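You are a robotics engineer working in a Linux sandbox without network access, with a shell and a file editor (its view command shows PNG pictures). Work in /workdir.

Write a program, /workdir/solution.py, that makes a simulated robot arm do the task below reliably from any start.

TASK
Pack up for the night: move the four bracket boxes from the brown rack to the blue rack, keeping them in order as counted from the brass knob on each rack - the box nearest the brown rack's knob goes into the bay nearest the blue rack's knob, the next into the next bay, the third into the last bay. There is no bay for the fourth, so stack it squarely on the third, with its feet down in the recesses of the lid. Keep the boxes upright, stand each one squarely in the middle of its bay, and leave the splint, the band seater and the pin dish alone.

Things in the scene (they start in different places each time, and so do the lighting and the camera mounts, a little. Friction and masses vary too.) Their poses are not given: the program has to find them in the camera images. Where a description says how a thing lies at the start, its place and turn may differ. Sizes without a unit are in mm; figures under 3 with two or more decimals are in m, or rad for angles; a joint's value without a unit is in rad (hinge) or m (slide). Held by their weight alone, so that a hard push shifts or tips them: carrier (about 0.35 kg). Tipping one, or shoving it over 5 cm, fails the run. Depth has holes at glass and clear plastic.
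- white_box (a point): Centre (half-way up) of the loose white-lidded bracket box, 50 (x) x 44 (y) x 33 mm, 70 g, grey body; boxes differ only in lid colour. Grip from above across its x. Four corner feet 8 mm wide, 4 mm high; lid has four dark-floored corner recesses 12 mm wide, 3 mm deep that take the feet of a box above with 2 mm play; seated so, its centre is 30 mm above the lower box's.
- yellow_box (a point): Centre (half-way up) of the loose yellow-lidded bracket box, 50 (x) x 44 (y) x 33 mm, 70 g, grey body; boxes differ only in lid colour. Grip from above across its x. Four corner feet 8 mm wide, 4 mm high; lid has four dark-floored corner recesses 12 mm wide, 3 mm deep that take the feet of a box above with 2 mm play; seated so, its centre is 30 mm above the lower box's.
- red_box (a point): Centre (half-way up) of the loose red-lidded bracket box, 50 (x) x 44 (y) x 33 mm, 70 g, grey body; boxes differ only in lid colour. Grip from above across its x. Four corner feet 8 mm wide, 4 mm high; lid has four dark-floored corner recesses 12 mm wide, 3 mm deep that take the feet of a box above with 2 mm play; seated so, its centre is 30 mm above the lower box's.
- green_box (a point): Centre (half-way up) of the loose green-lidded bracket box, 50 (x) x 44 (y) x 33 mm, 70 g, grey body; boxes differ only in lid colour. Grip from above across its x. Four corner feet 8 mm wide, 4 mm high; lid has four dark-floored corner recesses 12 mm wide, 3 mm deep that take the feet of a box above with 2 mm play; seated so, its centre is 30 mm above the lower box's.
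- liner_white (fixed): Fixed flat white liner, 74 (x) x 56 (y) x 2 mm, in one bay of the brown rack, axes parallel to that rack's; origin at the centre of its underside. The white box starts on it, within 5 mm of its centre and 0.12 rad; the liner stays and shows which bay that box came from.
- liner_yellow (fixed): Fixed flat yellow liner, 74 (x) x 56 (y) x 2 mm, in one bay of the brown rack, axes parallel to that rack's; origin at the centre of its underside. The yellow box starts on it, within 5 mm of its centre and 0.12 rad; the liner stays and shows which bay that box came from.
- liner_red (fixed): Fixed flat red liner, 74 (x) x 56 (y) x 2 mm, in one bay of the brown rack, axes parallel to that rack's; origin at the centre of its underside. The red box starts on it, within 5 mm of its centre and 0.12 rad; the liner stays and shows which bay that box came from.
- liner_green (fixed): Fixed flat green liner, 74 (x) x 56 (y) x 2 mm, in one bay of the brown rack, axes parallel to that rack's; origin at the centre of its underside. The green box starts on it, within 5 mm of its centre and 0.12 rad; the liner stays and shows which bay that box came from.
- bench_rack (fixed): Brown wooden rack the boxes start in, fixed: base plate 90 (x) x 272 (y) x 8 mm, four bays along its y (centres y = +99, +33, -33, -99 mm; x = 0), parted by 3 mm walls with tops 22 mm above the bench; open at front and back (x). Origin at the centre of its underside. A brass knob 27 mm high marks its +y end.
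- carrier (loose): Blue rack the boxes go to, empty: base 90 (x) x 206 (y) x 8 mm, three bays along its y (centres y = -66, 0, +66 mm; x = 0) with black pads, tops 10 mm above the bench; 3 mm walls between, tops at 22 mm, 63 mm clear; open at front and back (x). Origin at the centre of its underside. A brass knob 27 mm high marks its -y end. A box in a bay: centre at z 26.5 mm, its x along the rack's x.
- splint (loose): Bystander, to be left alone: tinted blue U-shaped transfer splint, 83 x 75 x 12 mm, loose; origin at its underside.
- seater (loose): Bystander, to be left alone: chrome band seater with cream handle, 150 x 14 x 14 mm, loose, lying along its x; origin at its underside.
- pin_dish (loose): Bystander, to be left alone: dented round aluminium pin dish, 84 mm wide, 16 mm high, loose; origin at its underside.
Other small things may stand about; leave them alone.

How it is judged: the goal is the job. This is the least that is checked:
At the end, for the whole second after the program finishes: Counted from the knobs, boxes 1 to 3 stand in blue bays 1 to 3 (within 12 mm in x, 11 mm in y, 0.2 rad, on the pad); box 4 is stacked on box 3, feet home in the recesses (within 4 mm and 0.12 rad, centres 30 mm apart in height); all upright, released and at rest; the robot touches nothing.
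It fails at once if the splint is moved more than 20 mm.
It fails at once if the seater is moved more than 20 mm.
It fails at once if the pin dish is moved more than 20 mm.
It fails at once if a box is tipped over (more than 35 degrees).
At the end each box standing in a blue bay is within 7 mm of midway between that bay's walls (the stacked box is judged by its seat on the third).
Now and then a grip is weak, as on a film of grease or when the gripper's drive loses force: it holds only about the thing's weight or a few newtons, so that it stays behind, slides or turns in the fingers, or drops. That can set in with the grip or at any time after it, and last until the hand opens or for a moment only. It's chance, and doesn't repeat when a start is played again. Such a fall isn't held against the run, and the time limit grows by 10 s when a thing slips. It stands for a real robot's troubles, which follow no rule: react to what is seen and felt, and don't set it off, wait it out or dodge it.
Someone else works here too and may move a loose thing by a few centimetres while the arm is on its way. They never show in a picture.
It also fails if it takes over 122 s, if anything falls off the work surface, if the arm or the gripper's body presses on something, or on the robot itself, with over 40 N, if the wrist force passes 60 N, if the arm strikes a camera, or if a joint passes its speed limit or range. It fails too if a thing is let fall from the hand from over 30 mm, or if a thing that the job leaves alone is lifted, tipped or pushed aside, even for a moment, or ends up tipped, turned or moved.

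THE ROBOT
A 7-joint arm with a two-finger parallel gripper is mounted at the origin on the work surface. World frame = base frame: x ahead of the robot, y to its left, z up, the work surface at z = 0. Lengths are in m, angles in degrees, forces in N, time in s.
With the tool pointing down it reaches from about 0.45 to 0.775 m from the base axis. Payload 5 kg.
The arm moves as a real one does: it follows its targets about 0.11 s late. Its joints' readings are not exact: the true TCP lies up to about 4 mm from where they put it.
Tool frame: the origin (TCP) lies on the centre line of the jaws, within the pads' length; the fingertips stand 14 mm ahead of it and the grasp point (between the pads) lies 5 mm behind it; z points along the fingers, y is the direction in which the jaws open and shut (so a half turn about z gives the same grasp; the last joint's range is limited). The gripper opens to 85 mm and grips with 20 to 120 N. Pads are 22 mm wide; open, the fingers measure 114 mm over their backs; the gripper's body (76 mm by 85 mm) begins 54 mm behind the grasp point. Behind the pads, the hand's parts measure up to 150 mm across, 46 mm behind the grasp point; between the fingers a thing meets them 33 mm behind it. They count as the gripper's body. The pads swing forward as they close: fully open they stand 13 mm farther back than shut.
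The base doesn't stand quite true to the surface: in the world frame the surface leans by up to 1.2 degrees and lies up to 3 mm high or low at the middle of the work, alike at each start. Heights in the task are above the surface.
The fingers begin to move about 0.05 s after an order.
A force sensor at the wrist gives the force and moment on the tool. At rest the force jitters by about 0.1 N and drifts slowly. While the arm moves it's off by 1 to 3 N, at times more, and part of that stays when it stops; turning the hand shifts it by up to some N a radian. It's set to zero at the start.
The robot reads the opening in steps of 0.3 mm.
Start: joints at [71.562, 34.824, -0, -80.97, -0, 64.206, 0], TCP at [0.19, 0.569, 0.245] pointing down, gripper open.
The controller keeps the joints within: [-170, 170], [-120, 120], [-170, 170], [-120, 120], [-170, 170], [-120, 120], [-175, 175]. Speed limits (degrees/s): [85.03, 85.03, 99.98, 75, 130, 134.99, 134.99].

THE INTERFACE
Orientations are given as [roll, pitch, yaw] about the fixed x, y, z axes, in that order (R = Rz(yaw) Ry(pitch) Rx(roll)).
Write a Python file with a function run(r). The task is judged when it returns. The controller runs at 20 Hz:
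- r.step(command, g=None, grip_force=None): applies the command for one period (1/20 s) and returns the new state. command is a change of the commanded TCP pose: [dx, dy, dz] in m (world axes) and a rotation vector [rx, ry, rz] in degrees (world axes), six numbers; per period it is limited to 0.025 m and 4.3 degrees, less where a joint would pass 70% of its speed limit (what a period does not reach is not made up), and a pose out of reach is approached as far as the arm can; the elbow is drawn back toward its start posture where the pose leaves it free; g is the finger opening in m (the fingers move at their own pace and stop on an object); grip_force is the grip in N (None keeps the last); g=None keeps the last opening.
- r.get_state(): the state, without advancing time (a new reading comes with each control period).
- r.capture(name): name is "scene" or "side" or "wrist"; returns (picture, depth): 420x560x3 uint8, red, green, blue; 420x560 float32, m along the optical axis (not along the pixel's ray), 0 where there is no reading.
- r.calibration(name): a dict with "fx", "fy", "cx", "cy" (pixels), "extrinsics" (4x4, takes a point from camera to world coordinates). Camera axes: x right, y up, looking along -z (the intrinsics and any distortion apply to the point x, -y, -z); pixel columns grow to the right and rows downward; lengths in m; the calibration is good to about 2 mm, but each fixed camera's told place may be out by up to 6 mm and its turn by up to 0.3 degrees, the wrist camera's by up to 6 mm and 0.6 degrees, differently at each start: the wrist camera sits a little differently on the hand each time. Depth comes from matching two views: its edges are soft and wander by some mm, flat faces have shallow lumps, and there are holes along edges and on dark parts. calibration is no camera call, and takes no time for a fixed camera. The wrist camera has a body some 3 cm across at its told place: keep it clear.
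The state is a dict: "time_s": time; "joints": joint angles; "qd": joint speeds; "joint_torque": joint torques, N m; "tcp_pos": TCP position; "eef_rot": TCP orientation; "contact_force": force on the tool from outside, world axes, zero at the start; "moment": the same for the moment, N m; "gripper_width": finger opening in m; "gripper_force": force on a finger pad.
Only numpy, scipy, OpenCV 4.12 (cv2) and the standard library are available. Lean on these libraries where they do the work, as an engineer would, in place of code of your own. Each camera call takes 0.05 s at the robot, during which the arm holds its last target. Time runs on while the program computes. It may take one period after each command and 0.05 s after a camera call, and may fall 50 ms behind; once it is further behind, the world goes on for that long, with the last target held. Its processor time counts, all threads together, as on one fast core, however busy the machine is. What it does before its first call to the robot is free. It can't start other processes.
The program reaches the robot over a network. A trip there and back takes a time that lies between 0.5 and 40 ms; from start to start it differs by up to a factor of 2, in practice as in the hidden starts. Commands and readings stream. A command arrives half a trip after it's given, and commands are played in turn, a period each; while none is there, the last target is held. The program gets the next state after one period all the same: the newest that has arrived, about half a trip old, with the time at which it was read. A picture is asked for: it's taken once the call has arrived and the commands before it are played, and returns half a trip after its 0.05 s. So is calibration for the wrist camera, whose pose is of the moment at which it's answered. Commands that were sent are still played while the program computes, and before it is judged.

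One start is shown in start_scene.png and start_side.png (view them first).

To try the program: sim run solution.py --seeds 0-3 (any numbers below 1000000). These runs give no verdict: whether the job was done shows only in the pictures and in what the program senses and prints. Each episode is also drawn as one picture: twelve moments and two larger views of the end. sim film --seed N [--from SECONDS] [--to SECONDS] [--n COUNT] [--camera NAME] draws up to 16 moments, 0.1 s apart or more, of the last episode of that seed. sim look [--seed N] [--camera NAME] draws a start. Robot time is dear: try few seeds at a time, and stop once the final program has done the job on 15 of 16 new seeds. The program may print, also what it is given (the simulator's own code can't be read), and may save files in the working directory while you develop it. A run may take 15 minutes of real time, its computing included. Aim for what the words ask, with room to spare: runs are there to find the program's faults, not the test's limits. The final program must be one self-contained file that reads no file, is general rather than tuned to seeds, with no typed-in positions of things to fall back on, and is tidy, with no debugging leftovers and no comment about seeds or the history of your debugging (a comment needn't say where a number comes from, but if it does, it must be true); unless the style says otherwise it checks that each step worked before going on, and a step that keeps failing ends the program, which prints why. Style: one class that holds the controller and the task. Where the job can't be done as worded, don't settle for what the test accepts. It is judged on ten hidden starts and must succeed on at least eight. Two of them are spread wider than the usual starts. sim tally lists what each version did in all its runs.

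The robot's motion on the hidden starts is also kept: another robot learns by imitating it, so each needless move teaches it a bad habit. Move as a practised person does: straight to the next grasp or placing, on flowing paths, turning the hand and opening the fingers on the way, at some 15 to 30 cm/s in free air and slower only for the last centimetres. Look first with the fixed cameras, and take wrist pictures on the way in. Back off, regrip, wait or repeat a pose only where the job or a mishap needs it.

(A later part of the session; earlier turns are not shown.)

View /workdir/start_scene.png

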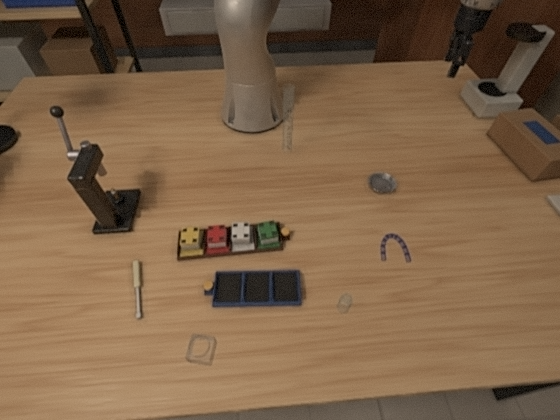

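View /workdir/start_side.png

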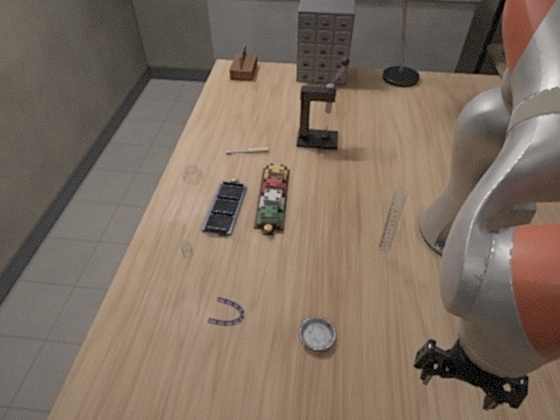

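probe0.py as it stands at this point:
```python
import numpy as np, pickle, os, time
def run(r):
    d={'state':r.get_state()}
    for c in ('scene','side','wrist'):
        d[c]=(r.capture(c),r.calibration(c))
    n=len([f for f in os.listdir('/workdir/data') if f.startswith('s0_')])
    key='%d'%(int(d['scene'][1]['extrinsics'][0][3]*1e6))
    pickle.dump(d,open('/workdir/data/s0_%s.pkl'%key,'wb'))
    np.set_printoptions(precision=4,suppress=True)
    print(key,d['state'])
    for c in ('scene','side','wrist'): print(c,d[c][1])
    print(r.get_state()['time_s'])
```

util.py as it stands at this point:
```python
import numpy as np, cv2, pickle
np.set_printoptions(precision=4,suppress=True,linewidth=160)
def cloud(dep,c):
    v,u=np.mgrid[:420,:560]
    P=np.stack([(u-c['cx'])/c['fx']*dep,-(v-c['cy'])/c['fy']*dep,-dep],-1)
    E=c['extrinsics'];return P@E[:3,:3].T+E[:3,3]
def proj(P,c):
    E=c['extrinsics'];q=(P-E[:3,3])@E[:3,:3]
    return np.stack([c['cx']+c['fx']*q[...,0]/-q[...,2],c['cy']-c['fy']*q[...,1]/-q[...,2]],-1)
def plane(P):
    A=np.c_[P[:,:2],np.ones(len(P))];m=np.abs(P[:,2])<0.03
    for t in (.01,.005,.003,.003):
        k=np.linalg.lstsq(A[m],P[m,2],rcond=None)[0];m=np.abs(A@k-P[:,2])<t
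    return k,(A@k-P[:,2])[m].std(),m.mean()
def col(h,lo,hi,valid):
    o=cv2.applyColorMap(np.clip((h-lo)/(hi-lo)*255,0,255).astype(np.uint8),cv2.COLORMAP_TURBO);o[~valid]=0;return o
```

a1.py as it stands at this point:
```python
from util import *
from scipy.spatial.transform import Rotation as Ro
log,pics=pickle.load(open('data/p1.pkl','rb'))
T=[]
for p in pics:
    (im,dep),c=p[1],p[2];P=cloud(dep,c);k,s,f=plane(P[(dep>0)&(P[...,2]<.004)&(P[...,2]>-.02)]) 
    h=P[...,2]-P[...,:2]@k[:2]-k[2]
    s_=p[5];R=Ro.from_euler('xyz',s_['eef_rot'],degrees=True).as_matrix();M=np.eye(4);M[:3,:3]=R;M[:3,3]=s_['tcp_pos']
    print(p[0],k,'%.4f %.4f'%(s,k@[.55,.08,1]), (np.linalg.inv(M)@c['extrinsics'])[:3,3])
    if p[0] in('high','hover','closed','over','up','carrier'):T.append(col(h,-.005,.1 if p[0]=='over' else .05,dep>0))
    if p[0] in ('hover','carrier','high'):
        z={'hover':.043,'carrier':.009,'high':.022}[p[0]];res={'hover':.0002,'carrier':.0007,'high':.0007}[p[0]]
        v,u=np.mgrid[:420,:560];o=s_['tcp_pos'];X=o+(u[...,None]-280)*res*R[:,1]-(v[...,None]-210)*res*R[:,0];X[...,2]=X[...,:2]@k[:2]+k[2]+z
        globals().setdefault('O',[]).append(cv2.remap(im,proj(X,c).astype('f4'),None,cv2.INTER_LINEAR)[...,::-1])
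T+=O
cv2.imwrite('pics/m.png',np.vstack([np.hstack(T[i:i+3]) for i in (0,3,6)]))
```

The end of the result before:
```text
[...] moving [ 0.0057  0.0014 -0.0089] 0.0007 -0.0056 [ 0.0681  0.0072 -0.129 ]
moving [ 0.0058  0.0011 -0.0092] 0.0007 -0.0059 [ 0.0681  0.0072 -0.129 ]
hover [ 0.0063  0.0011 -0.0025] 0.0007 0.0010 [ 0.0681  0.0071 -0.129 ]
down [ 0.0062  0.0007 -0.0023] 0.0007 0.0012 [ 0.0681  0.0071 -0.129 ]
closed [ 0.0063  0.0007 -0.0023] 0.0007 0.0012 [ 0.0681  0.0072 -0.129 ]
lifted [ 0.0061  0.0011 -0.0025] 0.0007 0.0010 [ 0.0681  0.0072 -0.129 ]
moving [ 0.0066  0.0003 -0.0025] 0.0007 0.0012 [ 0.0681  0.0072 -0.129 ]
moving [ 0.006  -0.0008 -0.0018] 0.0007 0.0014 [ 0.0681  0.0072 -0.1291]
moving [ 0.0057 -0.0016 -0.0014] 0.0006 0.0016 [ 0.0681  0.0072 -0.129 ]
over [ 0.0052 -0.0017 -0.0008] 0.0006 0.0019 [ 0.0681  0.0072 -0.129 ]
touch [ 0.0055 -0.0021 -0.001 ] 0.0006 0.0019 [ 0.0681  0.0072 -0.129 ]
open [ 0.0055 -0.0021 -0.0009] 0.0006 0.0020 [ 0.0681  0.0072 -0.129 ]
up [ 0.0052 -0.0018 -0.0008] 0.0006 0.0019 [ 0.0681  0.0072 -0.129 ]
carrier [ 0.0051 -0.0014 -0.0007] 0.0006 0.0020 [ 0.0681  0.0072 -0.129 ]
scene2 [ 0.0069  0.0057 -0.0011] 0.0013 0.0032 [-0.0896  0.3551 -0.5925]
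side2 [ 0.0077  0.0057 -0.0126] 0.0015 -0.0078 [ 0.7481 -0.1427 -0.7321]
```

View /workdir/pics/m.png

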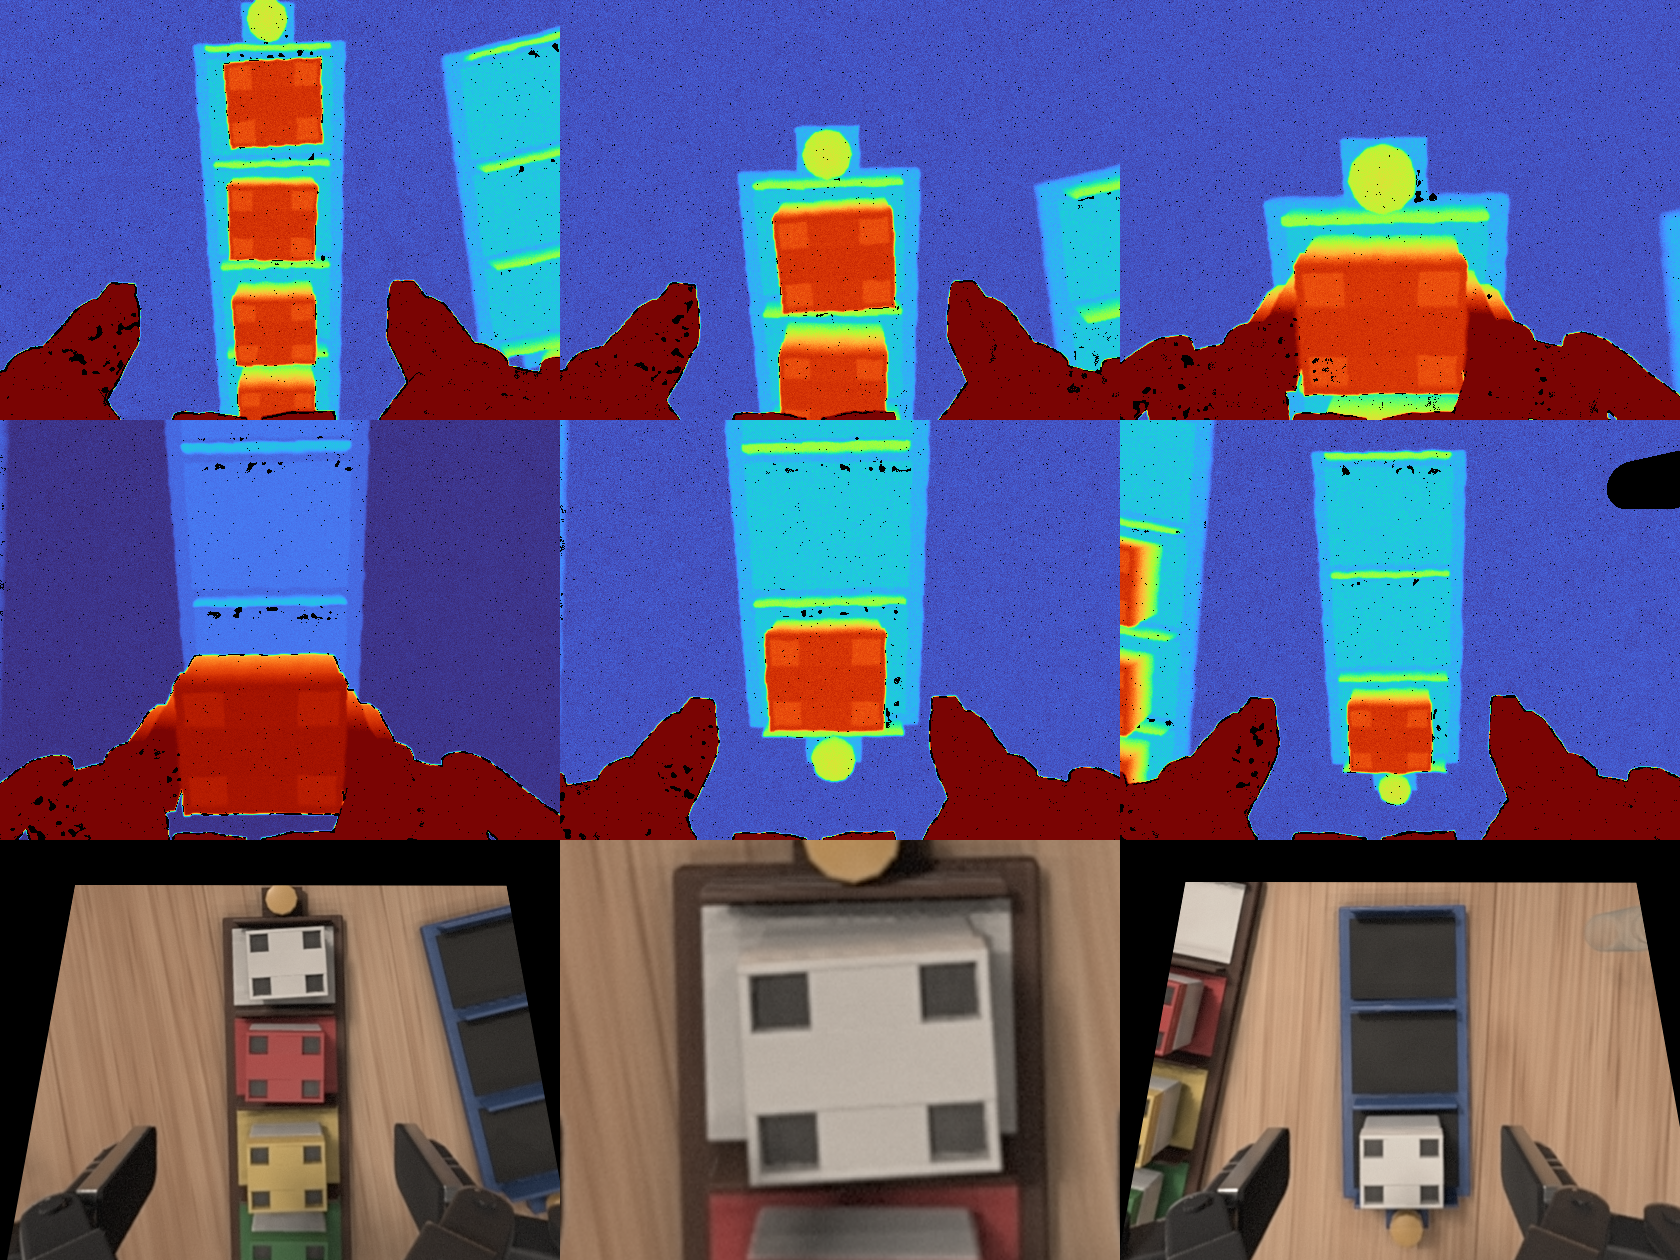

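```bash
cd /workdir; sed -i '/print/d' probe0.py; sim run probe0.py --seeds 2-7 | grep -c ran; cat > a2.py <<'E'
from util import *
import glob
from scipy.spatial.transform import Rotation as Ro
T=[]
for f in sorted(glob.glob('data/s0*')):
    d=pickle.load(open(f,'rb'));(im,dep),c=d['wrist'];s=d['state']
    dep=cv2.medianBlur(dep,5)
    R=Ro.from_euler('xyz',s['eef_rot'],degrees=True).as_matrix()
    Q=((cloud(dep,c)-s['tcp_pos'])@R)[(dep>0)&(dep<.2)]*1000
    out=[]
    for sg in(-1,1):
        q=Q[(Q[:,1]*sg>25)&(Q[:,2]>-30)&(Q[:,2]<15)&(abs(Q[:,0])<25)]
        xf=np.percentile(q[:,0],85)
        inner=q[(q[:,0]<xf-5)&(q[:,0]>xf-17)]
        yi=np.median(inner[:,1]); zt=np.percentile(q[q[:,0]>xf-3,2],99)
        out+=[xf,yi,zt,len(q)]
    print(f,np.round(out,1))
    o=np.zeros((400,800,3),np.uint8)
    for q in Q[Q[:,2]>-45]:
        cv2.circle(o,(int(280+q[1]*4),int(250+q[2]*4)),0,(255,255,255));cv2.circle(o,(int(680+q[0]*4),int(250+q[2]*4)),0,(0,255,255))
    T.append(o)
cv2.imwrite('pics/m.png',np.vstack([np.hstack(T[i:i+2]) for i in (0,2)]))
E
python3 a2.py
```

View /workdir/pics/m.png

```text
6
data/s0_1007249.pkl [  12.4  -42.5    2.1 3980.    12.8   42.7    0.6 3324. ]
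data/s0_1010581.pkl [  11.8  -42.4   -3.7 3844.    11.8   42.9   -3.9 3155. ]
data/s0_1010785.pkl [   7.1  -41.8   -1.5 4268.     6.6   43.6   -2.1 3539. ]
data/s0_984684.pkl [  10.7  -44.4   -3.9 4066.    11.3   41.    -2.6 2975. ]
data/s0_991891.pkl [   7.8  -40.6   -4.3 3618.     8.2   44.7   -4.4 3543. ]
data/s0_993920.pkl [  10.9  -40.8   -6.9 3492.    11.2   44.7   -5.7 3280. ]
data/s0_995545.pkl [   8.6  -46.8   -2.4 3731.     9.    38.8   -2.8 3277. ]
data/s0_998486.pkl [  15.8  -41.1    0.5 3836.    15.4   44.2   -0.8 3335. ]
```

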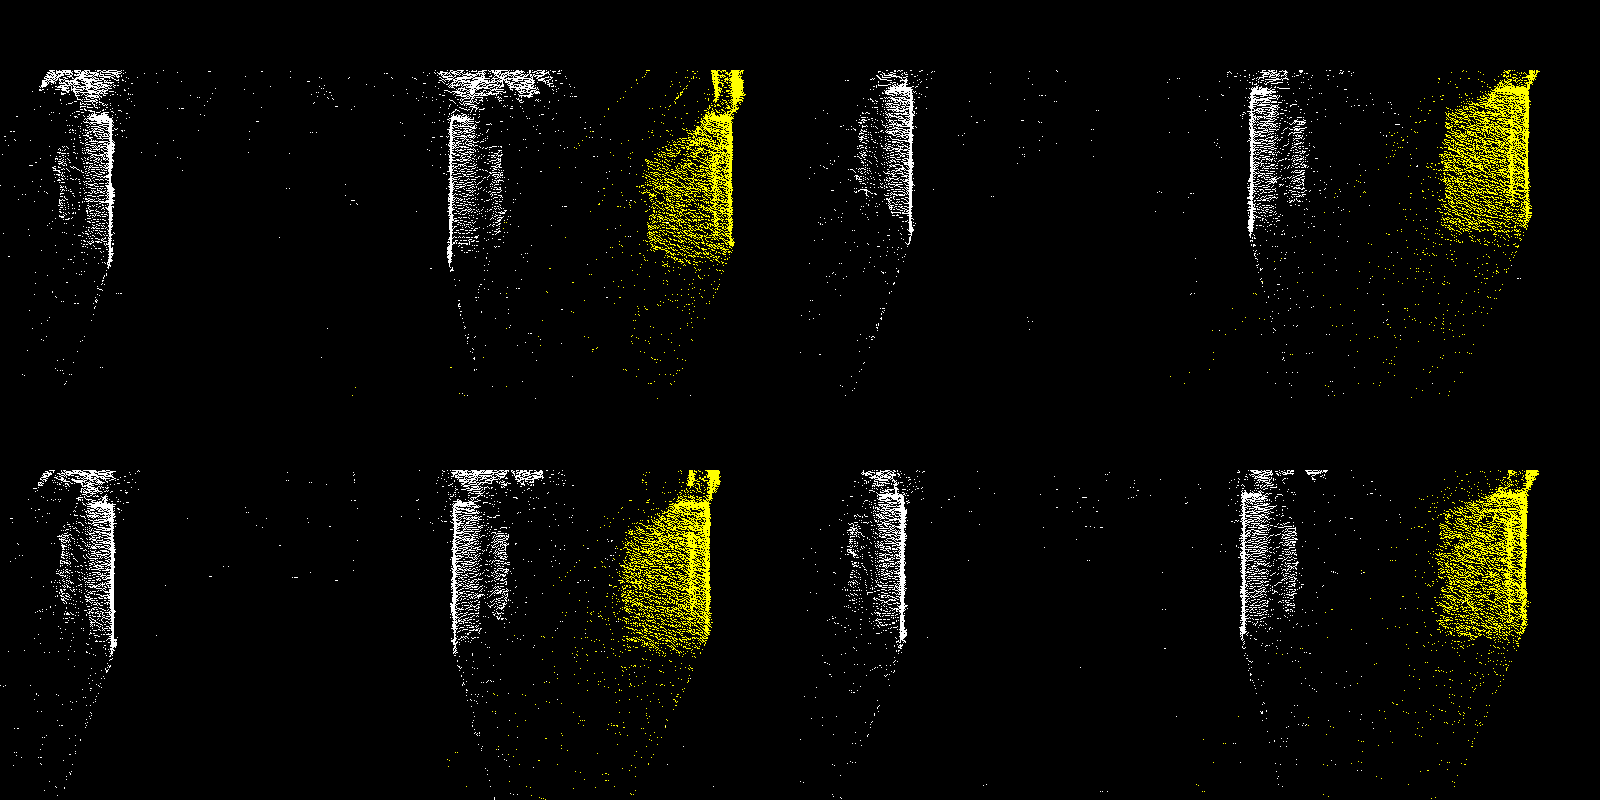

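```bash
cd /workdir; cat > solution.py <<'E'
"""Pack the four bracket boxes from the brown rack into the blue rack.

The fixed cameras find the racks and the order of the boxes. Wrist pictures,
taken on the way in, give each grasp and each seat. A held box and its seat are
measured in the same picture, so that most calibration errors cancel.

Units are m, rad, s and N. Frames are 4x4 matrices. A box's frame lies in the
middle of its lid's top and a rack's in the middle of its underside, both z up.
"""
from collections import deque
from itertools import combinations, permutations, product
from types import SimpleNamespace

import cv2
import numpy as np
from scipy.interpolate import CubicSpline
from scipy.optimize import linear_sum_assignment
from scipy.spatial.transform import Rotation


class BoxPacker:
    # The things
    LID_HALF = np.array([0.025, 0.022])
    BOX_HEIGHT = 0.033
    RECESSES = np.array(list(product((-0.017, 0.017), (-0.014, 0.014))))
    RECESS_WIDTH = 0.012
    RECESS_DEPTH = 0.003
    STACK_PITCH = BOX_HEIGHT - RECESS_DEPTH
    LID_IN_BAY = 0.010 + BOX_HEIGHT
    RACK_HALF_WIDTH = 0.045
    # Bays are listed from the knob on; `tops` is the band of heights that holds
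    # a rack's landmarks: the lids in the brown one, the walls of the blue one.
    BROWN = SimpleNamespace(name="brown", half_length=0.136, knob=0.149,
                            bays=(0.099, 0.033, -0.033, -0.099), tops=(0.034, 0.052))
    BLUE = SimpleNamespace(name="blue", half_length=0.103, knob=-0.116,
                           bays=(-0.066, 0.0, 0.066), tops=(0.015, 0.030))
    COLOURS = ("white", "yellow", "red", "green")

    # The arm
    PERIOD = 0.05
    SPEED = 0.28
    SINK_SPEED = 0.15
    TOUCH_SPEED = 0.006
    ACCELERATION = 0.8
    LEVER = 0.25                    # a turn of 1 rad counts as this much travel
    ARM_SPAN = 0.82                 # shoulder to wrist, elbow straight
    ELBOW_SPEED = np.radians(47)
    REACH = (0.43, 0.80)
    WRIST_RANGE = np.radians(160)
    BUMP_FORCE = 8.0
    TOUCH_FORCE = 3.0

    # The hand
    OPEN, SHUT = 0.074, 0.040
    GRIP_FORCE = 22.0
    GRIP_DEPTH = 0.012              # TCP below the lid
    PAD_HALF_WIDTH = 0.011
    FINGER_THICKNESS = 0.015
    FINGERTIP = 0.011               # ahead of the TCP when shut on a box

    # The job
    HOVER = 0.045                   # TCP above the lids, hand empty
    CARRY_GAP = 0.018               # a carried box's feet above the lids
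    SURVEY_HEIGHT = 0.175
    TRIES = 5

    def __init__(self, robot):
        cv2.setNumThreads(1)
        self.rng = np.random.default_rng(0)
        self.robot = robot
        self.history = deque(maxlen=5)
        self.note(robot.get_state())
        self.pose = self.measured_pose(self.state)
        self.velocity = np.zeros(6)
        self.opening = None
        self.cameras = {name: self.camera_model(name) for name in ("scene", "side", "wrist")}
        self.mount = np.linalg.inv(self.to_frame(self.pose)) @ self.cameras["wrist"].frame
        self.bench = np.zeros(3)    # the surface is z = bench . (x, y, 1)
        self.brown = self.blue = None
        self.order = []             # lid colours, from the brown rack's knob on
        self.boxes = {}             # colour: where the box was last known to be
        self.packed = set()

    # ---------------------------------------------------------------- geometry

    @staticmethod
    def frame(x=0.0, y=0.0, z=0.0, yaw=0.0):
        c, s = np.cos(yaw), np.sin(yaw)
        return np.array([[c, -s, 0, x], [s, c, 0, y], [0, 0, 1, z], [0, 0, 0, 1.0]])

    @staticmethod
    def leaning(frame, normal):
        """The frame with its z axis tilted onto `normal`."""
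        y = np.cross(normal, frame[:3, 0])
        y /= np.linalg.norm(y)
        result = frame.copy()
        result[:3, :3] = np.column_stack([np.cross(y, normal), y, normal])
        return result

    @staticmethod
    def local(frame, points):
        return (points - frame[:3, 3]) @ frame[:3, :3]

    @staticmethod
    def yaw_of(frame):
        return np.arctan2(frame[1, 0], frame[0, 0])

    @staticmethod
    def to_frame(pose):
        """Tool frame of a pose: x, y, z, roll, pitch, yaw; no roll or pitch is straight down."""
        frame = np.eye(4)
        frame[:3, :3] = Rotation.from_euler("xyz", pose[3:] + [np.pi, 0, 0]).as_matrix()
        frame[:3, 3] = pose[:3]
        return frame

    @staticmethod
    def to_pose(frame):
        """Pose of a tool frame, with the yaw unwrapped as the last joint reaches it."""
        roll, pitch, yaw = Rotation.from_matrix(frame[:3, :3] * [1, -1, -1]).as_euler("xyz")
        bearing = np.arctan2(frame[1, 3], frame[0, 3])
        yaw = bearing + (yaw - bearing + np.pi) % (2 * np.pi) - np.pi
        return np.array([*frame[:3, 3], roll, pitch, yaw])

    def measured_pose(self, state):
        frame = self.frame(*state["tcp_pos"])
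        frame[:3, :3] = Rotation.from_euler("xyz", state["eef_rot"], degrees=True).as_matrix()
        return self.to_pose(frame)

    def offset(self, box, reference):
        """Shift, turn and tilt of a box from a reference; a half turn makes no difference."""
        relative = np.linalg.inv(reference) @ box
        turn = abs((self.yaw_of(relative) + np.pi / 2) % np.pi - np.pi / 2)
        return relative[:3, 3], turn, np.arccos(min(relative[2, 2], 1.0))

    def hand_pose(self, box, grip):
        """Of the two poses that hold `box` with `grip`, the one that takes less turning."""
        def effort(pose):
            beyond = abs(pose[5] - np.arctan2(pose[1], pose[0])) > self.WRIST_RANGE
            return beyond, abs(pose[5] - self.pose[5])
        return min((self.to_pose(box @ self.frame(yaw=a) @ grip) for a in (0, np.pi)), key=effort)

    def grip_frame(self, depth, along=0.0):
        """The tool in a box's frame, jaws across the box's x."""
        return self.to_frame(np.array([0, along, -depth, 0, 0, np.pi / 2]))

    def bench_z(self, position):
        return self.bench @ [position[0], position[1], 1.0]

    def up(self):
        normal = np.array([-self.bench[0], -self.bench[1], 1.0])
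        return normal / np.linalg.norm(normal)

    def on_bench(self, frame, height=0.0):
        """The frame laid level at a height above the surface."""
        result = self.leaning(frame, self.up())
        result[2, 3] = self.bench_z(frame[:3, 3]) + height
        return result

    # ------------------------------------------------------------------ motion

    def note(self, state):
        self.state = state
        if not self.history or state["time_s"] > self.history[-1]["time_s"]:
            self.history.append(state)

    def command(self, pose):
        """Send the arm to a nearby pose within one period."""
        turn = self.to_frame(pose)[:3, :3] @ self.to_frame(self.pose)[:3, :3].T
        step = [*(pose - self.pose)[:3], *Rotation.from_matrix(turn).as_rotvec(degrees=True)]
        self.pose = pose
        self.note(self.robot.step(step, self.opening, self.GRIP_FORCE))

    def ramp(self, velocity, error, top_speed):
        """Next velocity of a move that ends at rest where `error` is used up."""
        distance = np.linalg.norm(error)
        gain = self.ACCELERATION * self.PERIOD
        braking = np.sqrt(gain ** 2 / 4 + 2 * self.ACCELERATION * distance) - gain / 2
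        speed = min(top_speed, braking, distance / self.PERIOD)
        change = error * speed / max(distance, 1e-9) - velocity
        limit = gain if change @ velocity >= 0 else 1.5 * gain
        return velocity + change * min(1.0, limit / max(np.linalg.norm(change), 1e-9))

    def steps_to(self, goal, slack=0.0):
        """Move toward a pose, yielding each period, until it is within `slack`.

        The velocity carries over to the next move, so slack rounds the corner.
        """
        across = np.array([1, 1, 0, self.LEVER, self.LEVER, self.LEVER])
        upward = np.array([0, 0, 1, 0, 0, 0])
        if np.hypot(*goal[:2]) > self.REACH[1]:
            raise RuntimeError("the next pose is out of reach")
        nearest = min(self.REACH[0], np.hypot(*goal[:2]), np.hypot(*self.pose[:2]))
        while np.linalg.norm((goal - self.pose) * (across + upward)) > max(slack, 5e-5):
            error = goal - self.pose
            way = np.linalg.norm(error * across)
            radius = np.hypot(*self.pose[:2])
            radial_share = abs(error[:2] @ self.pose[:2]) / radius / max(way, 1e-9)
            radial_speed = self.ELBOW_SPEED / 2 * np.sqrt(self.ARM_SPAN ** 2 - radius ** 2)
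            speed = min(self.SPEED, radial_speed / max(radial_share, 1e-9))
            climb = self.SPEED
            if error[2] < 0:
                climb = min(self.SINK_SPEED, -error[2] * speed / max(way, 1e-9))
            self.velocity = (self.ramp(self.velocity * (1 - upward), error * across, speed)
                             + self.ramp(self.velocity * upward, error * upward, climb))
            pose = self.pose + self.velocity / (across + upward) * self.PERIOD
            pose[:2] *= max(1.0, nearest / np.hypot(*pose[:2]))
            self.command(pose)
            yield
        if not slack:
            self.velocity[:] = 0

    def move(self, goal, slack=0.0):
        for _ in self.steps_to(goal, slack):
            pass

    def carry(self, goal, slack=0.0):
        """Move with a box; False as soon as the box has left the fingers."""
        return all(self.holding() for _ in self.steps_to(goal, slack)) and self.holding()

    def raised(self, height):
        return self.pose + [0, 0, height, 0, 0, 0]

    def lift_force(self):
        return np.median([state["contact_force"][2] for state in self.history])

    def yield_to_contact(self, back):
        """Take back the travel that the lagging arm has yet to make, and `back` more."""
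        self.velocity[:] = 0
        height = self.state["tcp_pos"][2] + back
        while self.pose[2] < height - 1e-6:
            self.command(self.raised(min(height - self.pose[2], 0.02)))

    def lower(self, goal):
        """Go down to a pose; False if something is in the way or the held box is lost."""
        free, held = self.lift_force(), self.holding()
        for _ in self.steps_to(goal):
            if self.state["contact_force"][2] - free > self.BUMP_FORCE:
                self.yield_to_contact(0.004)
                return False
            if held and not self.holding():
                return False
        return True

    def touch_down(self, travel):
        """Creep down until the held box bears on something, by `travel` at most."""
        free, floor = self.lift_force(), self.pose[2] - travel
        while self.pose[2] > floor and self.holding():
            self.command(self.raised(-self.TOUCH_SPEED * self.PERIOD))
            if self.state["contact_force"][2] - free > self.TOUCH_FORCE:
                self.yield_to_contact(0.0)
                return

    def settle(self):
        """Brake, let the arm come to rest and take its place as the commanded one."""
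        speed = np.linalg.norm(self.velocity)
        run_out = np.r_[self.velocity[:3], 0, 0, 0] * speed / (2 * self.ACCELERATION)
        self.move(self.pose + run_out)
        for _ in range(10):
            self.command(self.pose)
            if np.abs(self.state["qd"]).max() < 0.3:
                break
        self.pose = self.measured_pose(self.state)

    def holding(self):
        return self.opening == self.SHUT and self.state["gripper_width"] > 0.046

    def close_hand(self):
        """Shut the fingers; True if they hold a box's width firmly."""
        self.opening = self.SHUT
        for _ in range(12):
            self.command(self.pose)
            if self.grip_is_firm():
                return True
        return False

    def grip_is_firm(self):
        return (abs(self.state["gripper_width"] - 2 * self.LID_HALF[0]) < 0.002
                and self.state["gripper_force"] > self.GRIP_FORCE / 2)

    def open_hand(self, opening=OPEN):
        """Open the fingers, and wait until they are clear of a box."""
        self.opening = opening
        self.velocity[:] = 0
        for _ in range(20):
            self.command(self.pose)
            if self.state["gripper_width"] > 0.053 and self.state["gripper_force"] < 1.0:
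                return
        raise RuntimeError("the fingers do not open")

    # ----------------------------------------------------------------- cameras

    def camera_model(self, name):
        told = self.robot.calibration(name)
        rows, columns = np.mgrid[:420, :560].astype(np.float32)
        rays = np.dstack([(columns - told["cx"]) / told["fx"], (told["cy"] - rows) / told["fy"],
                          -np.ones_like(rows)]).astype(np.float32)
        projection = np.array([[told["fx"], 0, -told["cx"], 0],
                               [0, -told["fy"], -told["cy"], 0], [0, 0, -1, 0]])
        return SimpleNamespace(rays=rays, projection=projection, frame=np.array(told["extrinsics"]))

    def look(self, name="wrist"):
        """Take a picture, with each pixel's place and its height above the surface."""
        camera = self.cameras[name]
        picture, depth = self.robot.capture(name)
        self.note(self.robot.get_state())
        # The picture is a camera call older than the state that follows it.
        times = [state["time_s"] for state in self.history]
        path = CubicSpline(times, [self.measured_pose(state) for state in self.history])
        tool = self.to_frame(path(max(times[-1] - self.PERIOD, times[0])))
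        eye = tool @ self.mount if name == "wrist" else camera.frame

        depth = cv2.medianBlur(depth, 5 if name == "wrist" else 3)
        valid = depth > 0
        points = cv2.transform(camera.rays * cv2.merge([depth] * 3), eye[:3])
        bench = self.fit_bench(points[::8, ::8][valid[::8, ::8]], name == "wrist")
        if name == "wrist":
            self.bench = bench
        height = cv2.transform(points, np.array([[-bench[0], -bench[1], 1, -bench[2]]]))
        return SimpleNamespace(picture=picture, hsv=cv2.cvtColor(picture, cv2.COLOR_RGB2HSV),
                               points=points, valid=valid, height=height, tool=tool, eye=eye,
                               projection=camera.projection @ np.linalg.inv(eye))

    def fit_bench(self, points, close_up):
        design = np.column_stack([points[:, :2], np.ones(len(points))])
        excess = points[:, 2] - design @ self.bench
        near = (np.abs(excess) < 0.04) & (np.hypot(points[:, 0], points[:, 1]) < 0.95)
        if near.sum() < 100:
            raise RuntimeError("the work surface is not in view")
        # In a close-up the racks may cover more of the picture than the surface does.
        inside = near & (np.abs(excess - np.percentile(excess[near], 20 if close_up else 50)) < 0.004)
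        for _ in range(4):
            bench = np.linalg.lstsq(design[inside], points[inside, 2], rcond=None)[0]
            inside = near & (np.abs(points[:, 2] - design @ bench) < 0.0025)
        return bench

    def calibrate_mount(self):
        """Correct the wrist camera's place on the hand from its view of the open pads."""
        view = self.look()
        points = self.local(view.tool, view.points[view.valid & (view.height > 0.1)])
        points = points[(np.abs(points[:, 0]) < 0.025) & (np.abs(points[:, 2] + 0.008) < 0.022)]
        corners = []
        for side in (-1, 1):
            pad = points[np.abs(side * points[:, 1] - 0.045) < 0.02]
            if len(pad) < 500:
                return
            front = np.percentile(pad[:, 0], 85)
            face = pad[np.abs(pad[:, 0] - front + self.PAD_HALF_WIDTH) < 0.006]
            if len(face) < 100:
                return
            corners.append([front, np.median(face[:, 1]), np.percentile(face[:, 2], 98)])
        error = np.mean(corners, axis=0) - [self.PAD_HALF_WIDTH, 0, 0]
        self.mount[:3, 3] -= np.clip(error, -0.007, 0.007)

    # ------------------------------------------------------------ seeing racks

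    def rack_template(self, rack, cell):
        """A rack from above, rows along its y: its footprint and its weighted landmarks."""
        columns = int(self.RACK_HALF_WIDTH / cell) + 2
        rows = int((abs(rack.knob) + 0.012) / cell) + 2
        y, x = np.mgrid[-rows:rows + 1, -columns:columns + 1] * cell

        def block(centre, half_x, half_y):
            inset = np.minimum(half_x - np.abs(x), half_y - np.abs(y - centre))
            return np.clip(inset / (1.5 * cell) + 0.5, 0, 1)

        footprint = np.maximum(block(0, self.RACK_HALF_WIDTH, rack.half_length),
                               block(rack.knob, 0.015, 0.012))
        if rack is self.BROWN:
            landmarks = sum(block(bay, *self.LID_HALF) for bay in rack.bays)
        else:
            walls = sum(block(wall, 0.037, 0.002) for wall in (-0.099, -0.033, 0.033, 0.099))
            landmarks = 3 * walls + 2 * block(rack.knob, 0.01, 0.01)
        return np.dstack([footprint, landmarks]).astype(np.float32)

    def match_rack(self, view, rack, guess, shift, turns, cell):
        """Best place for a rack within `shift` of a guess, or None if it fits badly."""
        template = self.rack_template(rack, cell)
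        margin = int(shift / cell) + 1
        size = (template.shape[1] + 2 * margin, template.shape[0] + 2 * margin)
        half = int(np.hypot(*size) / 2) + 1
        side = 2 * half + 1

        # A map from above: +1 raised, -1 bare surface, 0 unseen; and the landmarks.
        stride = 3 if view.eye[2, 3] < 0.5 else 1
        height = view.height[::stride, ::stride]
        use = view.valid[::stride, ::stride] & (height > -0.01) & (height < rack.tops[1])
        points, height = view.points[::stride, ::stride][use], height[use]
        raised, landmark = height > 0.0045, height > rack.tops[0]
        if rack is self.BLUE:
            x, y, _ = np.abs(self.local(self.brown, points)).T
            raised &= (x > self.RACK_HALF_WIDTH) | (y > self.BROWN.half_length)
            landmark &= raised & (view.hsv[::stride, ::stride, 1][use] > 60)
        cells = np.rint(self.local(guess, points)[:, :2] / cell).astype(int) + half
        on_map = ((cells >= 0) & (cells < side)).all(axis=1)
        index = cells[on_map, 1] * side + cells[on_map, 0]
        count = np.maximum(np.bincount(index, minlength=side * side), 1)
        plan = np.dstack([(np.bincount(index, layer[on_map], side * side) / count).reshape(side, side)
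                          for layer in (2.0 * raised - 1, landmark)]).astype(np.float32)

        def match(turn):
            warp = cv2.getRotationMatrix2D((half, half), np.degrees(turn), 1)
            warp[:, 2] += np.array(size) // 2 - half
            turned = cv2.warpAffine(plan, warp, size)
            scores = cv2.matchTemplate(turned, template, cv2.TM_CCORR)
            column, row = np.add(cv2.minMaxLoc(scores[1:-1, 1:-1])[3], 1)
            dx, top_x = self.summit(scores[row], column)
            dy, top_y = self.summit(scores[:, column], row)
            window = turned[row:row + template.shape[0], column:column + template.shape[1]]
            return top_x + top_y - scores[row, column], (dx - margin, dy - margin), window

        scores = np.array([match(turn)[0] for turn in turns])
        best = self.summit(scores, np.argmax(scores[1:-1]) + 1)[0]
        turn = np.interp(best, np.arange(len(turns)), turns)
        _, (x, y), window = match(turn)
        overlap, landmarks = cv2.split(window * template * cell ** 2)
        agreeing, contrary = overlap[overlap > 0].sum(), -overlap[overlap < 0].sum()
        if agreeing < 0.001 or contrary > 0.12 * agreeing or landmarks.sum() < 0.0002:
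            return None
        return self.on_bench(guess @ self.frame(yaw=turn) @ self.frame(x * cell, y * cell))

    @staticmethod
    def summit(values, index):
        """Place and value of the top of a parabola through a peak and its neighbours."""
        before, peak, after = values[index - 1:index + 2]
        shift = np.clip((after - before) / max(2 * (2 * peak - before - after), 1e-9), -1, 1)
        return index + shift, peak + shift * (after - before) / 4

    def refine_rack(self, view, rack, guess):
        return self.match_rack(view, rack, guess, 0.02, np.radians(np.arange(-8, 9, 2)), 0.002)

    def search_rack(self, rack, view=None):
        """Find a rack anywhere in reach with the fixed cameras; returns it and the view."""
        ahead = self.on_bench(self.frame(np.mean(self.REACH)))
        for name in ("scene", "side"):
            view = view or self.look(name)
            found = self.match_rack(view, rack, ahead, 0.36,
                                    np.radians(np.arange(-190, 191, 10)), 0.006)
            if found is not None:
                found = self.refine_rack(view, rack, found)
            if found is not None:
                return found, view
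            view = None
        raise RuntimeError(f"the {rack.name} rack is not to be seen")

    def track_blue(self, view):
        """Update the blue rack from a wrist view; False if it had to be found afresh.

        A close-up cannot tell one bay from the next, so a rack that has been
        moved far is left to the fixed cameras.
        """
        found = self.refine_rack(view, self.BLUE, self.blue)
        if found is not None:
            shift, turn, _ = self.offset(found, self.blue)
            if np.abs(shift[:2]).max() < 0.017 and turn < np.radians(6):
                self.blue = found
                return True
        self.blue, _ = self.search_rack(self.BLUE)
        return False

    # ------------------------------------------------------------ seeing boxes

    @staticmethod
    def lid_mask(view, colour):
        """Pixels of a lid's colour that stand higher than the racks and their knobs."""
        hue, saturation, value = cv2.split(view.hsv)
        if colour == "white":
            mask = (saturation < 60) & (value > 85)
        elif colour == "yellow":
            mask = (hue > 14) & (hue < 36) & (saturation > 75) & (value > 60)
        elif colour == "red":
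            mask = ((hue < 9) | (hue > 165)) & (saturation > 85) & (value > 50)
        else:
            mask = (hue > 40) & (hue < 95) & (saturation > 50) & (value > 35)
        return mask & view.valid & (view.height > 0.029) & (view.height < 0.16)

    def lid_patches(self, view, colour, least_pixels):
        """Point sets that may be a box's lid, largest first."""
        mask = cv2.morphologyEx(self.lid_mask(view, colour).astype(np.uint8), cv2.MORPH_OPEN,
                                np.ones((3, 3), np.uint8))
        _, labels, stats, _ = cv2.connectedComponentsWithStats(mask, connectivity=4)
        for label in 1 + np.argsort(-stats[1:, cv2.CC_STAT_AREA]):
            left, top, width, height, area = stats[label]
            if area < least_pixels:
                return
            window = np.s_[top:top + height, left:left + width]
            yield view.points[window][labels[window] == label].astype(float)

    def fit_lid_plane(self, points):
        """Frame of the top face among the points, square to its edges, and that face's points."""
        points = points[::len(points) // 1200 + 1]
        a, b, c = points[self.rng.integers(len(points), size=(3, 60))]
        normals = np.cross(b - a, c - a)
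        normals /= np.linalg.norm(normals, axis=1, keepdims=True) + 1e-12
        near = np.abs(points @ normals.T - (a * normals).sum(axis=1)) < 0.0008
        near &= np.abs(normals[:, 2]) > 0.75
        face = points[near[:, near.sum(axis=0).argmax()]]
        if len(face) < 80:
            return None, None
        for _ in range(2):
            centre = face.mean(axis=0)
            normal = np.linalg.eigh(np.cov(face.T))[1][:, 0]
            face = points[np.abs((points - centre) @ normal) < 0.0008]
        plane = self.leaning(self.frame(*centre), normal * np.sign(normal[2]))
        middle, _, angle = cv2.minAreaRect(self.local(plane, face)[:, :2].astype(np.float32))
        return plane @ self.frame(*middle, yaw=np.radians(angle)), face

    def find_recesses(self, view, plane):
        """Centres, in a lid's plane, of the recesses that are in full view."""
        cell, half = 0.0004, 110
        radius = round(self.RECESS_WIDTH / 2 / cell)
        grid = np.array([[cell, 0, -half * cell], [0, cell, -half * cell], [0, 0, 0], [0, 0, 1]])

        def from_above(image, interpolation):
            return cv2.warpPerspective(image, view.projection @ plane @ grid, (2 * half + 1,) * 2,
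                                       flags=interpolation | cv2.WARP_INVERSE_MAP)

        # Brightness plus colourfulness: high on every lid, low on the dark grey floors.
        red, green, blue = cv2.split(from_above(view.picture, cv2.INTER_LINEAR).astype(np.float32))
        tone = 2 * cv2.max(red, cv2.max(green, blue)) - cv2.min(red, cv2.min(green, blue))
        level = cv2.transform(from_above(view.points, cv2.INTER_NEAREST), np.linalg.inv(plane)[2:3])
        hole = from_above((~view.valid).astype(np.uint8), cv2.INTER_NEAREST)
        foreign = ((np.abs(level + 0.0015) > 0.004) & (hole == 0)).astype(np.float32)

        template = np.pad(np.zeros((2 * radius - 1,) * 2, np.float32), 4, constant_values=1)
        scores = np.pad(cv2.matchTemplate(tone, template, cv2.TM_CCOEFF_NORMED), radius + 3)
        scores[cv2.blur(foreign, (2 * radius + 3,) * 2) > 0.08] = 0
        eye = self.local(plane, view.eye[:3, 3])
        centres, border = [], radius + 10
        for _ in range(4):
            _, score, _, peak = cv2.minMaxLoc(scores[border:-border, border:-border])
            if score < 0.5:
                break
            column, row = peak[0] + border, peak[1] + border
            cv2.circle(scores, (column, row), 3 * radius, 0, -1)
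            profiles = (tone[row - 8:row + 9].mean(axis=0), tone[:, column - 8:column + 9].mean(axis=1))
            centre = []
            # The rim on the camera's side hides its own wall, so it has no parallax.
            for profile, middle, camera in zip(profiles, (column, row), eye):
                toward = 1 if camera > (middle - half) * cell else -1
                slope = toward * np.gradient(profile)
                first = middle + toward * radius - 5
                rim = self.summit(slope, first + np.argmax(slope[first:first + 11]))[0]
                centre.append((rim - toward * radius - half) * cell)
            centres.append(centre)
        return np.array(centres)

    def fit_recesses(self, seen, face):
        """Frame, in a lid's plane, that explains two or more recesses and the lid's points."""
        seen, face, model = seen @ [1, 1j], face[::4, :2] @ [1, 1j], self.RECESSES @ [1, 1j]
        best, best_merit = None, 0
        for (a, b), (m, n) in product(combinations(seen, 2), permutations(model, 2)):
            if abs(abs(b - a) - abs(n - m)) > 0.002:
                continue
            turn = np.exp(1j * np.angle((b - a) / (n - m)))
            centre = (a + b - turn * (m + n)) / 2
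            on_lid = (face - centre) / turn
            covered = np.mean((np.abs(on_lid.real) < self.LID_HALF[0] + 0.002)
                              & (np.abs(on_lid.imag) < self.LID_HALF[1] + 0.002))
            pairs = np.nonzero(np.abs(seen[:, None] - centre - turn * model) < 0.0025)
            if covered > 0.75 and len(pairs[0]) + covered > best_merit:
                best, best_merit = (seen[pairs[0]], model[pairs[1]]), len(pairs[0]) + covered
        if best is None:
            return None
        seen, model = best
        yaw = np.angle(np.vdot(model - model.mean(), seen - seen.mean()))
        centre = seen.mean() - np.exp(1j * yaw) * model.mean()
        return self.frame(centre.real, centre.imag, yaw=yaw)

    def find_box(self, view, colour):
        """Frame of a box in a wrist view, or None."""
        for points in self.lid_patches(view, colour, 500):
            plane, face = self.fit_lid_plane(points)
            if plane is None:
                continue
            if plane[:3, 2] @ self.up() > np.cos(np.radians(2)):
                plane = self.leaning(plane, self.up())
            seen = self.find_recesses(view, plane)
            lid = self.fit_recesses(seen, self.local(plane, face)) if len(seen) > 1 else None
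            if lid is not None:
                return plane @ lid
        return None

    def search_box(self, colour):
        """Rough frame of a stray box from the fixed cameras, or None."""
        last = self.boxes[colour]
        for name in ("scene", "side"):
            spots = [points.mean(axis=0) for points in self.lid_patches(self.look(name), colour, 40)
                     if 0.03 < np.ptp(points[:, :2], axis=0).max() < 0.08]
            spots.sort(key=lambda spot: np.linalg.norm(spot - last[:3, 3]))
            if spots and np.linalg.norm(spots[0] - last[:3, 3]) < 0.25:
                return self.on_bench(self.frame(*spots[0], self.yaw_of(last)), self.LID_IN_BAY)
        return None

    # ----------------------------------------------------------------- the job

    def read_scene(self):
        """Find both racks and the order of the boxes."""
        self.calibrate_mount()
        self.brown, view = self.search_rack(self.BROWN)
        self.blue, _ = self.search_rack(self.BLUE, view)
        votes = np.zeros((4, 4))
        for column, colour in enumerate(self.COLOURS):
            x, y, _ = self.local(self.brown, view.points[self.lid_mask(view, colour)]).T
            votes[:, column] = [np.sum((np.abs(x) < 0.04) & (np.abs(y - bay) < 0.03))
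                                for bay in self.BROWN.bays]
        bays, columns = linear_sum_assignment(votes, maximize=True)
        if np.sum(votes[bays, columns] < 20) > 1:
            raise RuntimeError("the lids' colours cannot be told apart")
        self.order = [self.COLOURS[column] for column in columns]
        self.boxes = {colour: self.home(colour) for colour in self.order}

    def home(self, colour):
        """A box's place in the brown rack."""
        bay = self.BROWN.bays[self.order.index(colour)]
        return self.on_bench(self.brown @ self.frame(y=bay), self.LID_IN_BAY)

    def seat(self, colour):
        """Where a box belongs: in its bay of the blue rack, or on the third box."""
        if colour == self.order[3]:
            return self.boxes[self.order[2]] @ self.frame(z=self.STACK_PITCH)
        bay = self.BLUE.bays[self.order.index(colour)]
        return self.on_bench(self.blue @ self.frame(y=bay), self.LID_IN_BAY)

    def is_seated(self, colour):
        shift, turn, tilt = self.offset(self.boxes[colour], self.seat(colour))
        room = (0.003, 0.003, 0.0016) if colour == self.order[3] else (0.006, 0.0045, 0.0025)
        return bool((np.abs(shift) < room).all()) and turn < 0.09 and tilt < 0.05

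    def update_seat(self, view, colour):
        """Bring a box's seat up to date; True if this view has measured it closely."""
        if colour != self.order[3]:
            tracked = self.track_blue(view)
            self.boxes.update({other: self.seat(other) for other in self.order[:3]
                               if other in self.packed})
            return tracked
        third = self.order[2]
        found = self.find_box(view, third)
        if found is None:
            self.blue, _ = self.search_rack(self.BLUE)
        self.boxes[third] = self.seat(third) if found is None else found
        return found is not None

    def above(self, pose, lid, height):
        """`pose` raised by `height`, and by more if its box's lid is lower than a racked one."""
        shortfall = self.bench_z(pose) + self.LID_IN_BAY - lid[2, 3]
        return pose + [0, 0, height + max(shortfall, 0), 0, 0, 0]

    def choose_grip(self, view, box):
        """The deepest, widest grip that leaves the fingers room, and its opening."""
        use = view.valid[::3, ::3] & (view.points[::3, ::3, 2] < view.tool[2, 3] - 0.018)
        x, y, z = self.local(box, view.points[::3, ::3][use]).T
        beside = (np.abs(x) > self.LID_HALF[0] + 0.004) & (np.abs(x) < 0.06) & (np.abs(y) < 0.03)
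        x, y, z = np.abs(x[beside]), y[beside], z[beside]

        def obstruction(choice):
            depth, along, opening = choice
            swept = ((x < opening / 2 + self.FINGER_THICKNESS + 0.002)
                     & (np.abs(y - along) < self.PAD_HALF_WIDTH + 0.002)
                     & (z > -depth - self.FINGERTIP - 0.002))
            return max(swept.sum(), 25)     # soft depth edges leave a few stray points

        depth, along, opening = min(product((self.GRIP_DEPTH, 0.005, 0.0), (0.0, -0.009, 0.009),
                                            (self.OPEN, 0.06)), key=obstruction)
        return self.grip_frame(depth, along), opening

    def pick(self, colour):
        """Go to a box and grip it; returns the grip (the tool in the box's frame) or None."""
        self.opening = self.OPEN
        grip = self.grip_frame(self.GRIP_DEPTH)
        for slack in (0.015, 0.002, 0.0):
            box = self.boxes[colour]
            aim = self.hand_pose(box, grip)
            self.move(self.above(aim, box, self.HOVER + self.GRIP_DEPTH), slack)
            view = self.look()
            box = self.find_box(view, colour)
            if box is None:
                continue
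            self.boxes[colour] = box
            grip, self.opening = self.choose_grip(view, box)
            goal = self.hand_pose(box, grip)
            if self.is_near(goal, aim):
                break
        else:
            return None

        opening = self.opening
        if np.abs(goal[3:5]).max() > 0.06:
            # A leaning box is entered along its own axis.
            self.move(self.to_pose(self.to_frame(goal) @ self.frame(z=-0.04)), 0.004)
        if self.lower(goal) and self.close_hand():
            self.packed.discard(colour)
            return np.linalg.inv(box) @ self.to_frame(goal)
        self.open_hand(opening)
        self.move(self.raised(self.HOVER), 0.015)
        return None

    @staticmethod
    def is_near(goal, aim):
        """Whether the hand, bound for `aim`, can still bend its way down to `goal`."""
        return np.hypot(*(goal - aim)[:2]) < 0.015 and np.abs(goal - aim)[3:].max() < 0.2

    def held_box(self, view, colour):
        """Frame of the box in the hand, or None if it is not there."""
        box = self.find_box(view, colour) if self.holding() else None
        if box is None or np.linalg.norm(box[:3, 3] - view.tool[:3, 3]) > 0.035:
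            return None
        return box

    def lift(self, colour, grip):
        """Lift a gripped box clear of the others; True if it comes along without slipping."""
        clear = self.above(self.pose, self.boxes[colour], self.BOX_HEIGHT + self.CARRY_GAP)
        if not self.carry(clear, 0.016):
            return False
        view = self.look()
        box = self.held_box(view, colour)
        if box is None:
            return False
        shift, _, tilt = self.offset(box, view.tool @ np.linalg.inv(grip))
        return self.grip_is_firm() and shift[2] > -0.004 and tilt < 0.12

    def place(self, colour, grip, spot=None):
        """Set the held box on its seat, or on `spot`, and let go; True if that worked."""
        stacking = spot is None and colour == self.order[3]
        creep = 0.002 + stacking * self.RECESS_DEPTH
        rise = self.CARRY_GAP + (0.008 if stacking else self.BOX_HEIGHT)
        for attempt in range(self.TRIES + 2):
            seat = self.seat(colour) if spot is None else spot
            aim = self.hand_pose(seat, grip)
            gate = self.above(aim, seat, rise)
            if stacking:
                # From a little short of the stack, the camera sees the lid past the held box.
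                gate[:2] -= 0.018 * self.to_frame(aim)[:2, 0]
            if not (self.carry(self.raised(max(gate[2] - self.pose[2], 0)), 0.03)
                    and self.carry(gate, 0.0 if attempt else 0.015)):
                return False
            view = self.look()
            box = self.held_box(view, colour)
            if box is None:
                continue
            grip = np.linalg.inv(box) @ view.tool
            if spot is None:
                if not self.update_seat(view, colour):
                    continue
                seat = self.seat(colour)
            goal = self.hand_pose(seat, grip)
            if not self.is_near(goal, aim) or not self.lower(goal + [0, 0, creep, 0, 0, 0]):
                continue
            self.touch_down(creep + 0.003)
            if self.has_landed(colour, spot):
                self.open_hand()
                return True
        if self.holding():
            raise RuntimeError(f"the {colour} box will not go into its place")
        return False

    def has_landed(self, colour, spot):
        """Check, before letting go, that the held box stands where it should."""
        view = self.look()
        box = self.held_box(view, colour)
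        if box is None:
            return False
        self.boxes[colour] = box
        if spot is not None:
            return box[2, 3] < spot[2, 3] + 0.005
        if colour != self.order[3]:
            found = self.refine_rack(view, self.BLUE, self.blue)
            self.blue = self.blue if found is None else found
        return self.is_seated(colour)

    def survey(self, position):
        """Look from high above a position, and judge anew each box that is in view."""
        goal = np.array([*position[:2], self.bench_z(position) + self.SURVEY_HEIGHT,
                         0, 0, self.pose[5]])
        self.move(self.raised(goal[2] - self.pose[2]), 0.07)
        self.move(goal)
        view = self.look()
        found = {colour: self.find_box(view, colour) for colour in self.order}
        found = {colour: box for colour, box in found.items() if box is not None}
        if not self.track_blue(view):
            refined = self.refine_rack(view, self.BLUE, self.blue)
            self.blue = self.blue if refined is None else refined
        third, fourth = self.order[2:]
        if third in self.packed and third not in found and not self.is_seated(third):
            # Hidden from view, it has travelled with the rack.
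            self.boxes[third] = self.seat(third)
        self.boxes.update(found)
        self.packed -= set(found)
        self.packed |= {colour for colour in found if self.is_seated(colour)}
        if third not in self.packed:
            self.packed.discard(fourth)
        return found

    def relocate(self, colour):
        """Find a box that is not where it was thought to be."""
        if colour in self.survey(self.boxes[colour][:3, 3]):
            return
        rough = self.search_box(colour)
        if rough is None or colour not in self.survey(rough[:3, 3]):
            raise RuntimeError(f"the {colour} box is not to be seen standing upright")

    def transfer(self, colour, spot=None):
        """Make one try at moving a box to its seat, or to `spot`."""
        grip = self.pick(colour)
        if grip is None:
            print(f"Could not grip the {colour} box.")
            if self.find_box(self.look(), colour) is None:
                self.relocate(colour)
            return
        if not self.lift(colour, grip):
            print(f"The {colour} box slips in the fingers.")
            self.settle()
            spot = self.boxes[colour]
        if self.holding() and self.place(colour, grip, spot):
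            if spot is None:
                self.packed.add(colour)
            self.move(self.raised(self.HOVER + self.GRIP_DEPTH), 0.03)
            return
        print(f"The {colour} box has left the fingers.")
        self.opening = self.OPEN
        self.settle()
        box = self.find_box(self.look(), colour)
        if box is not None and np.linalg.norm((box - self.home(colour))[:3, 3]) < 0.02:
            self.boxes[colour] = box
        else:
            self.boxes[colour] = self.to_frame(self.pose) @ np.linalg.inv(grip) if box is None else box
            self.relocate(colour)

    def box_on_top(self, colour):
        """The colour of a box that stands on this one, or None."""
        for other in self.order:
            shift = self.offset(self.boxes[other], self.boxes[colour])[0]
            if shift[2] > 0.02 and np.hypot(*shift[:2]) < 0.04:
                return other
        return None

    def pack(self):
        self.read_scene()
        tries = dict.fromkeys(self.order, 0)
        while len(self.packed) < len(self.order):
            colour = next(colour for colour in self.order if colour not in self.packed)
            tries[colour] += 1
            if tries[colour] > self.TRIES:
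                raise RuntimeError(f"the {colour} box is not in place after {self.TRIES} tries")
            upper = self.box_on_top(colour)
            if upper is None:
                self.transfer(colour)
            else:
                self.transfer(upper, self.home(upper))
            if len(self.packed) == len(self.order):
                self.relocate(colour)


def run(r):
    try:
        BoxPacker(r).pack()
        print("All four boxes are packed.")
    except RuntimeError as reason:
        print(f"Stopped: {reason}.")
E
cat > off.py <<'E'
from util import *
import glob,time,solution
from solution import BoxPacker as B
class Fake:
    def __init__(s,d):s.d=d;s.t=0
    def get_state(s):s.t+=.07;return {**s.d['state'],'time_s':s.t}
    def calibration(s,n):return s.d[n][1]
    def capture(s,n):return s.d[n][0]
def ps(F):return None if F is None else np.r_[F[:3,3]*1000,np.degrees(B.yaw_of(F)),np.degrees(np.arccos(F[2,2]))].round(1)
if __name__=='__main__':
  for f in sorted(glob.glob('data/s0*')):
    d=pickle.load(open(f,'rb'));t=time.process_time();b=B(Fake(d));m=b.mount.copy();b.read_scene()
    print(f,'%.2f'%(time.process_time()-t),((b.mount-m)[:3,3]*1000).round(1),ps(b.brown),ps(b.blue),b.order)
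    v=b.look('side');print('      side',ps(b.search_rack(b.BROWN,v)[0]),ps(b.search_rack(b.BLUE,v)[0]))
  d=pickle.load(open('data/s0_991891.pkl','rb'));F=Fake(d);b=B(F);b.read_scene()
  log,pics=pickle.load(open('data/p1.pkl','rb'))
  for p in pics[2:-2]:
    b.history.clear()
    for c,s in log:
        if s['time_s']<=p[3]['time_s']:b.note(s)
    F.get_state=lambda:p[4];F.capture=lambda n:p[1]
    t0=time.process_time();v=b.look();t1=time.process_time();w=b.find_box(v,'white');t2=time.process_time();k=b.refine_rack(v,b.BLUE,b.blue);t3=time.process_time()
    print(p[0],'ms %d %d %d'%((t1-t0)*1e3,(t2-t1)*1e3,(t3-t2)*1e3),'W',ps(w),None if w is None else (round((w[2,3]-b.bench_z(w[:3,3]))*1e3,1),ps(np.linalg.inv(v.tool)@w)),'R',ps(b.find_box(v,'red')),'Y',ps(b.find_box(v,'yellow')),'blue',ps(k))
E
python3 off.py
```

```text
data/s0_1007249.pkl 1.38 [-1.6 -0.1 -5.7] [450.3  92.   -4.9  -7.    0.7] [ 576.  -118.8   -3.8   -5.7    0.7] ['green', 'red', 'yellow', 'white']
Traceback (most recent call last):
  File "/workdir/off.py", line 14, in <module>
    v=b.look('side');print('      side',ps(b.search_rack(b.BROWN,v)[0]),ps(b.search_rack(b.BLUE,v)[0]))
                                                                           ~~~~~~~~~~~~~^^^^^^^^^^
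  File "/workdir/solution.py", line 443, in search_rack
    raise RuntimeError(f"the {rack.name} rack is not to be seen")
RuntimeError: the blue rack is not to be seen
```

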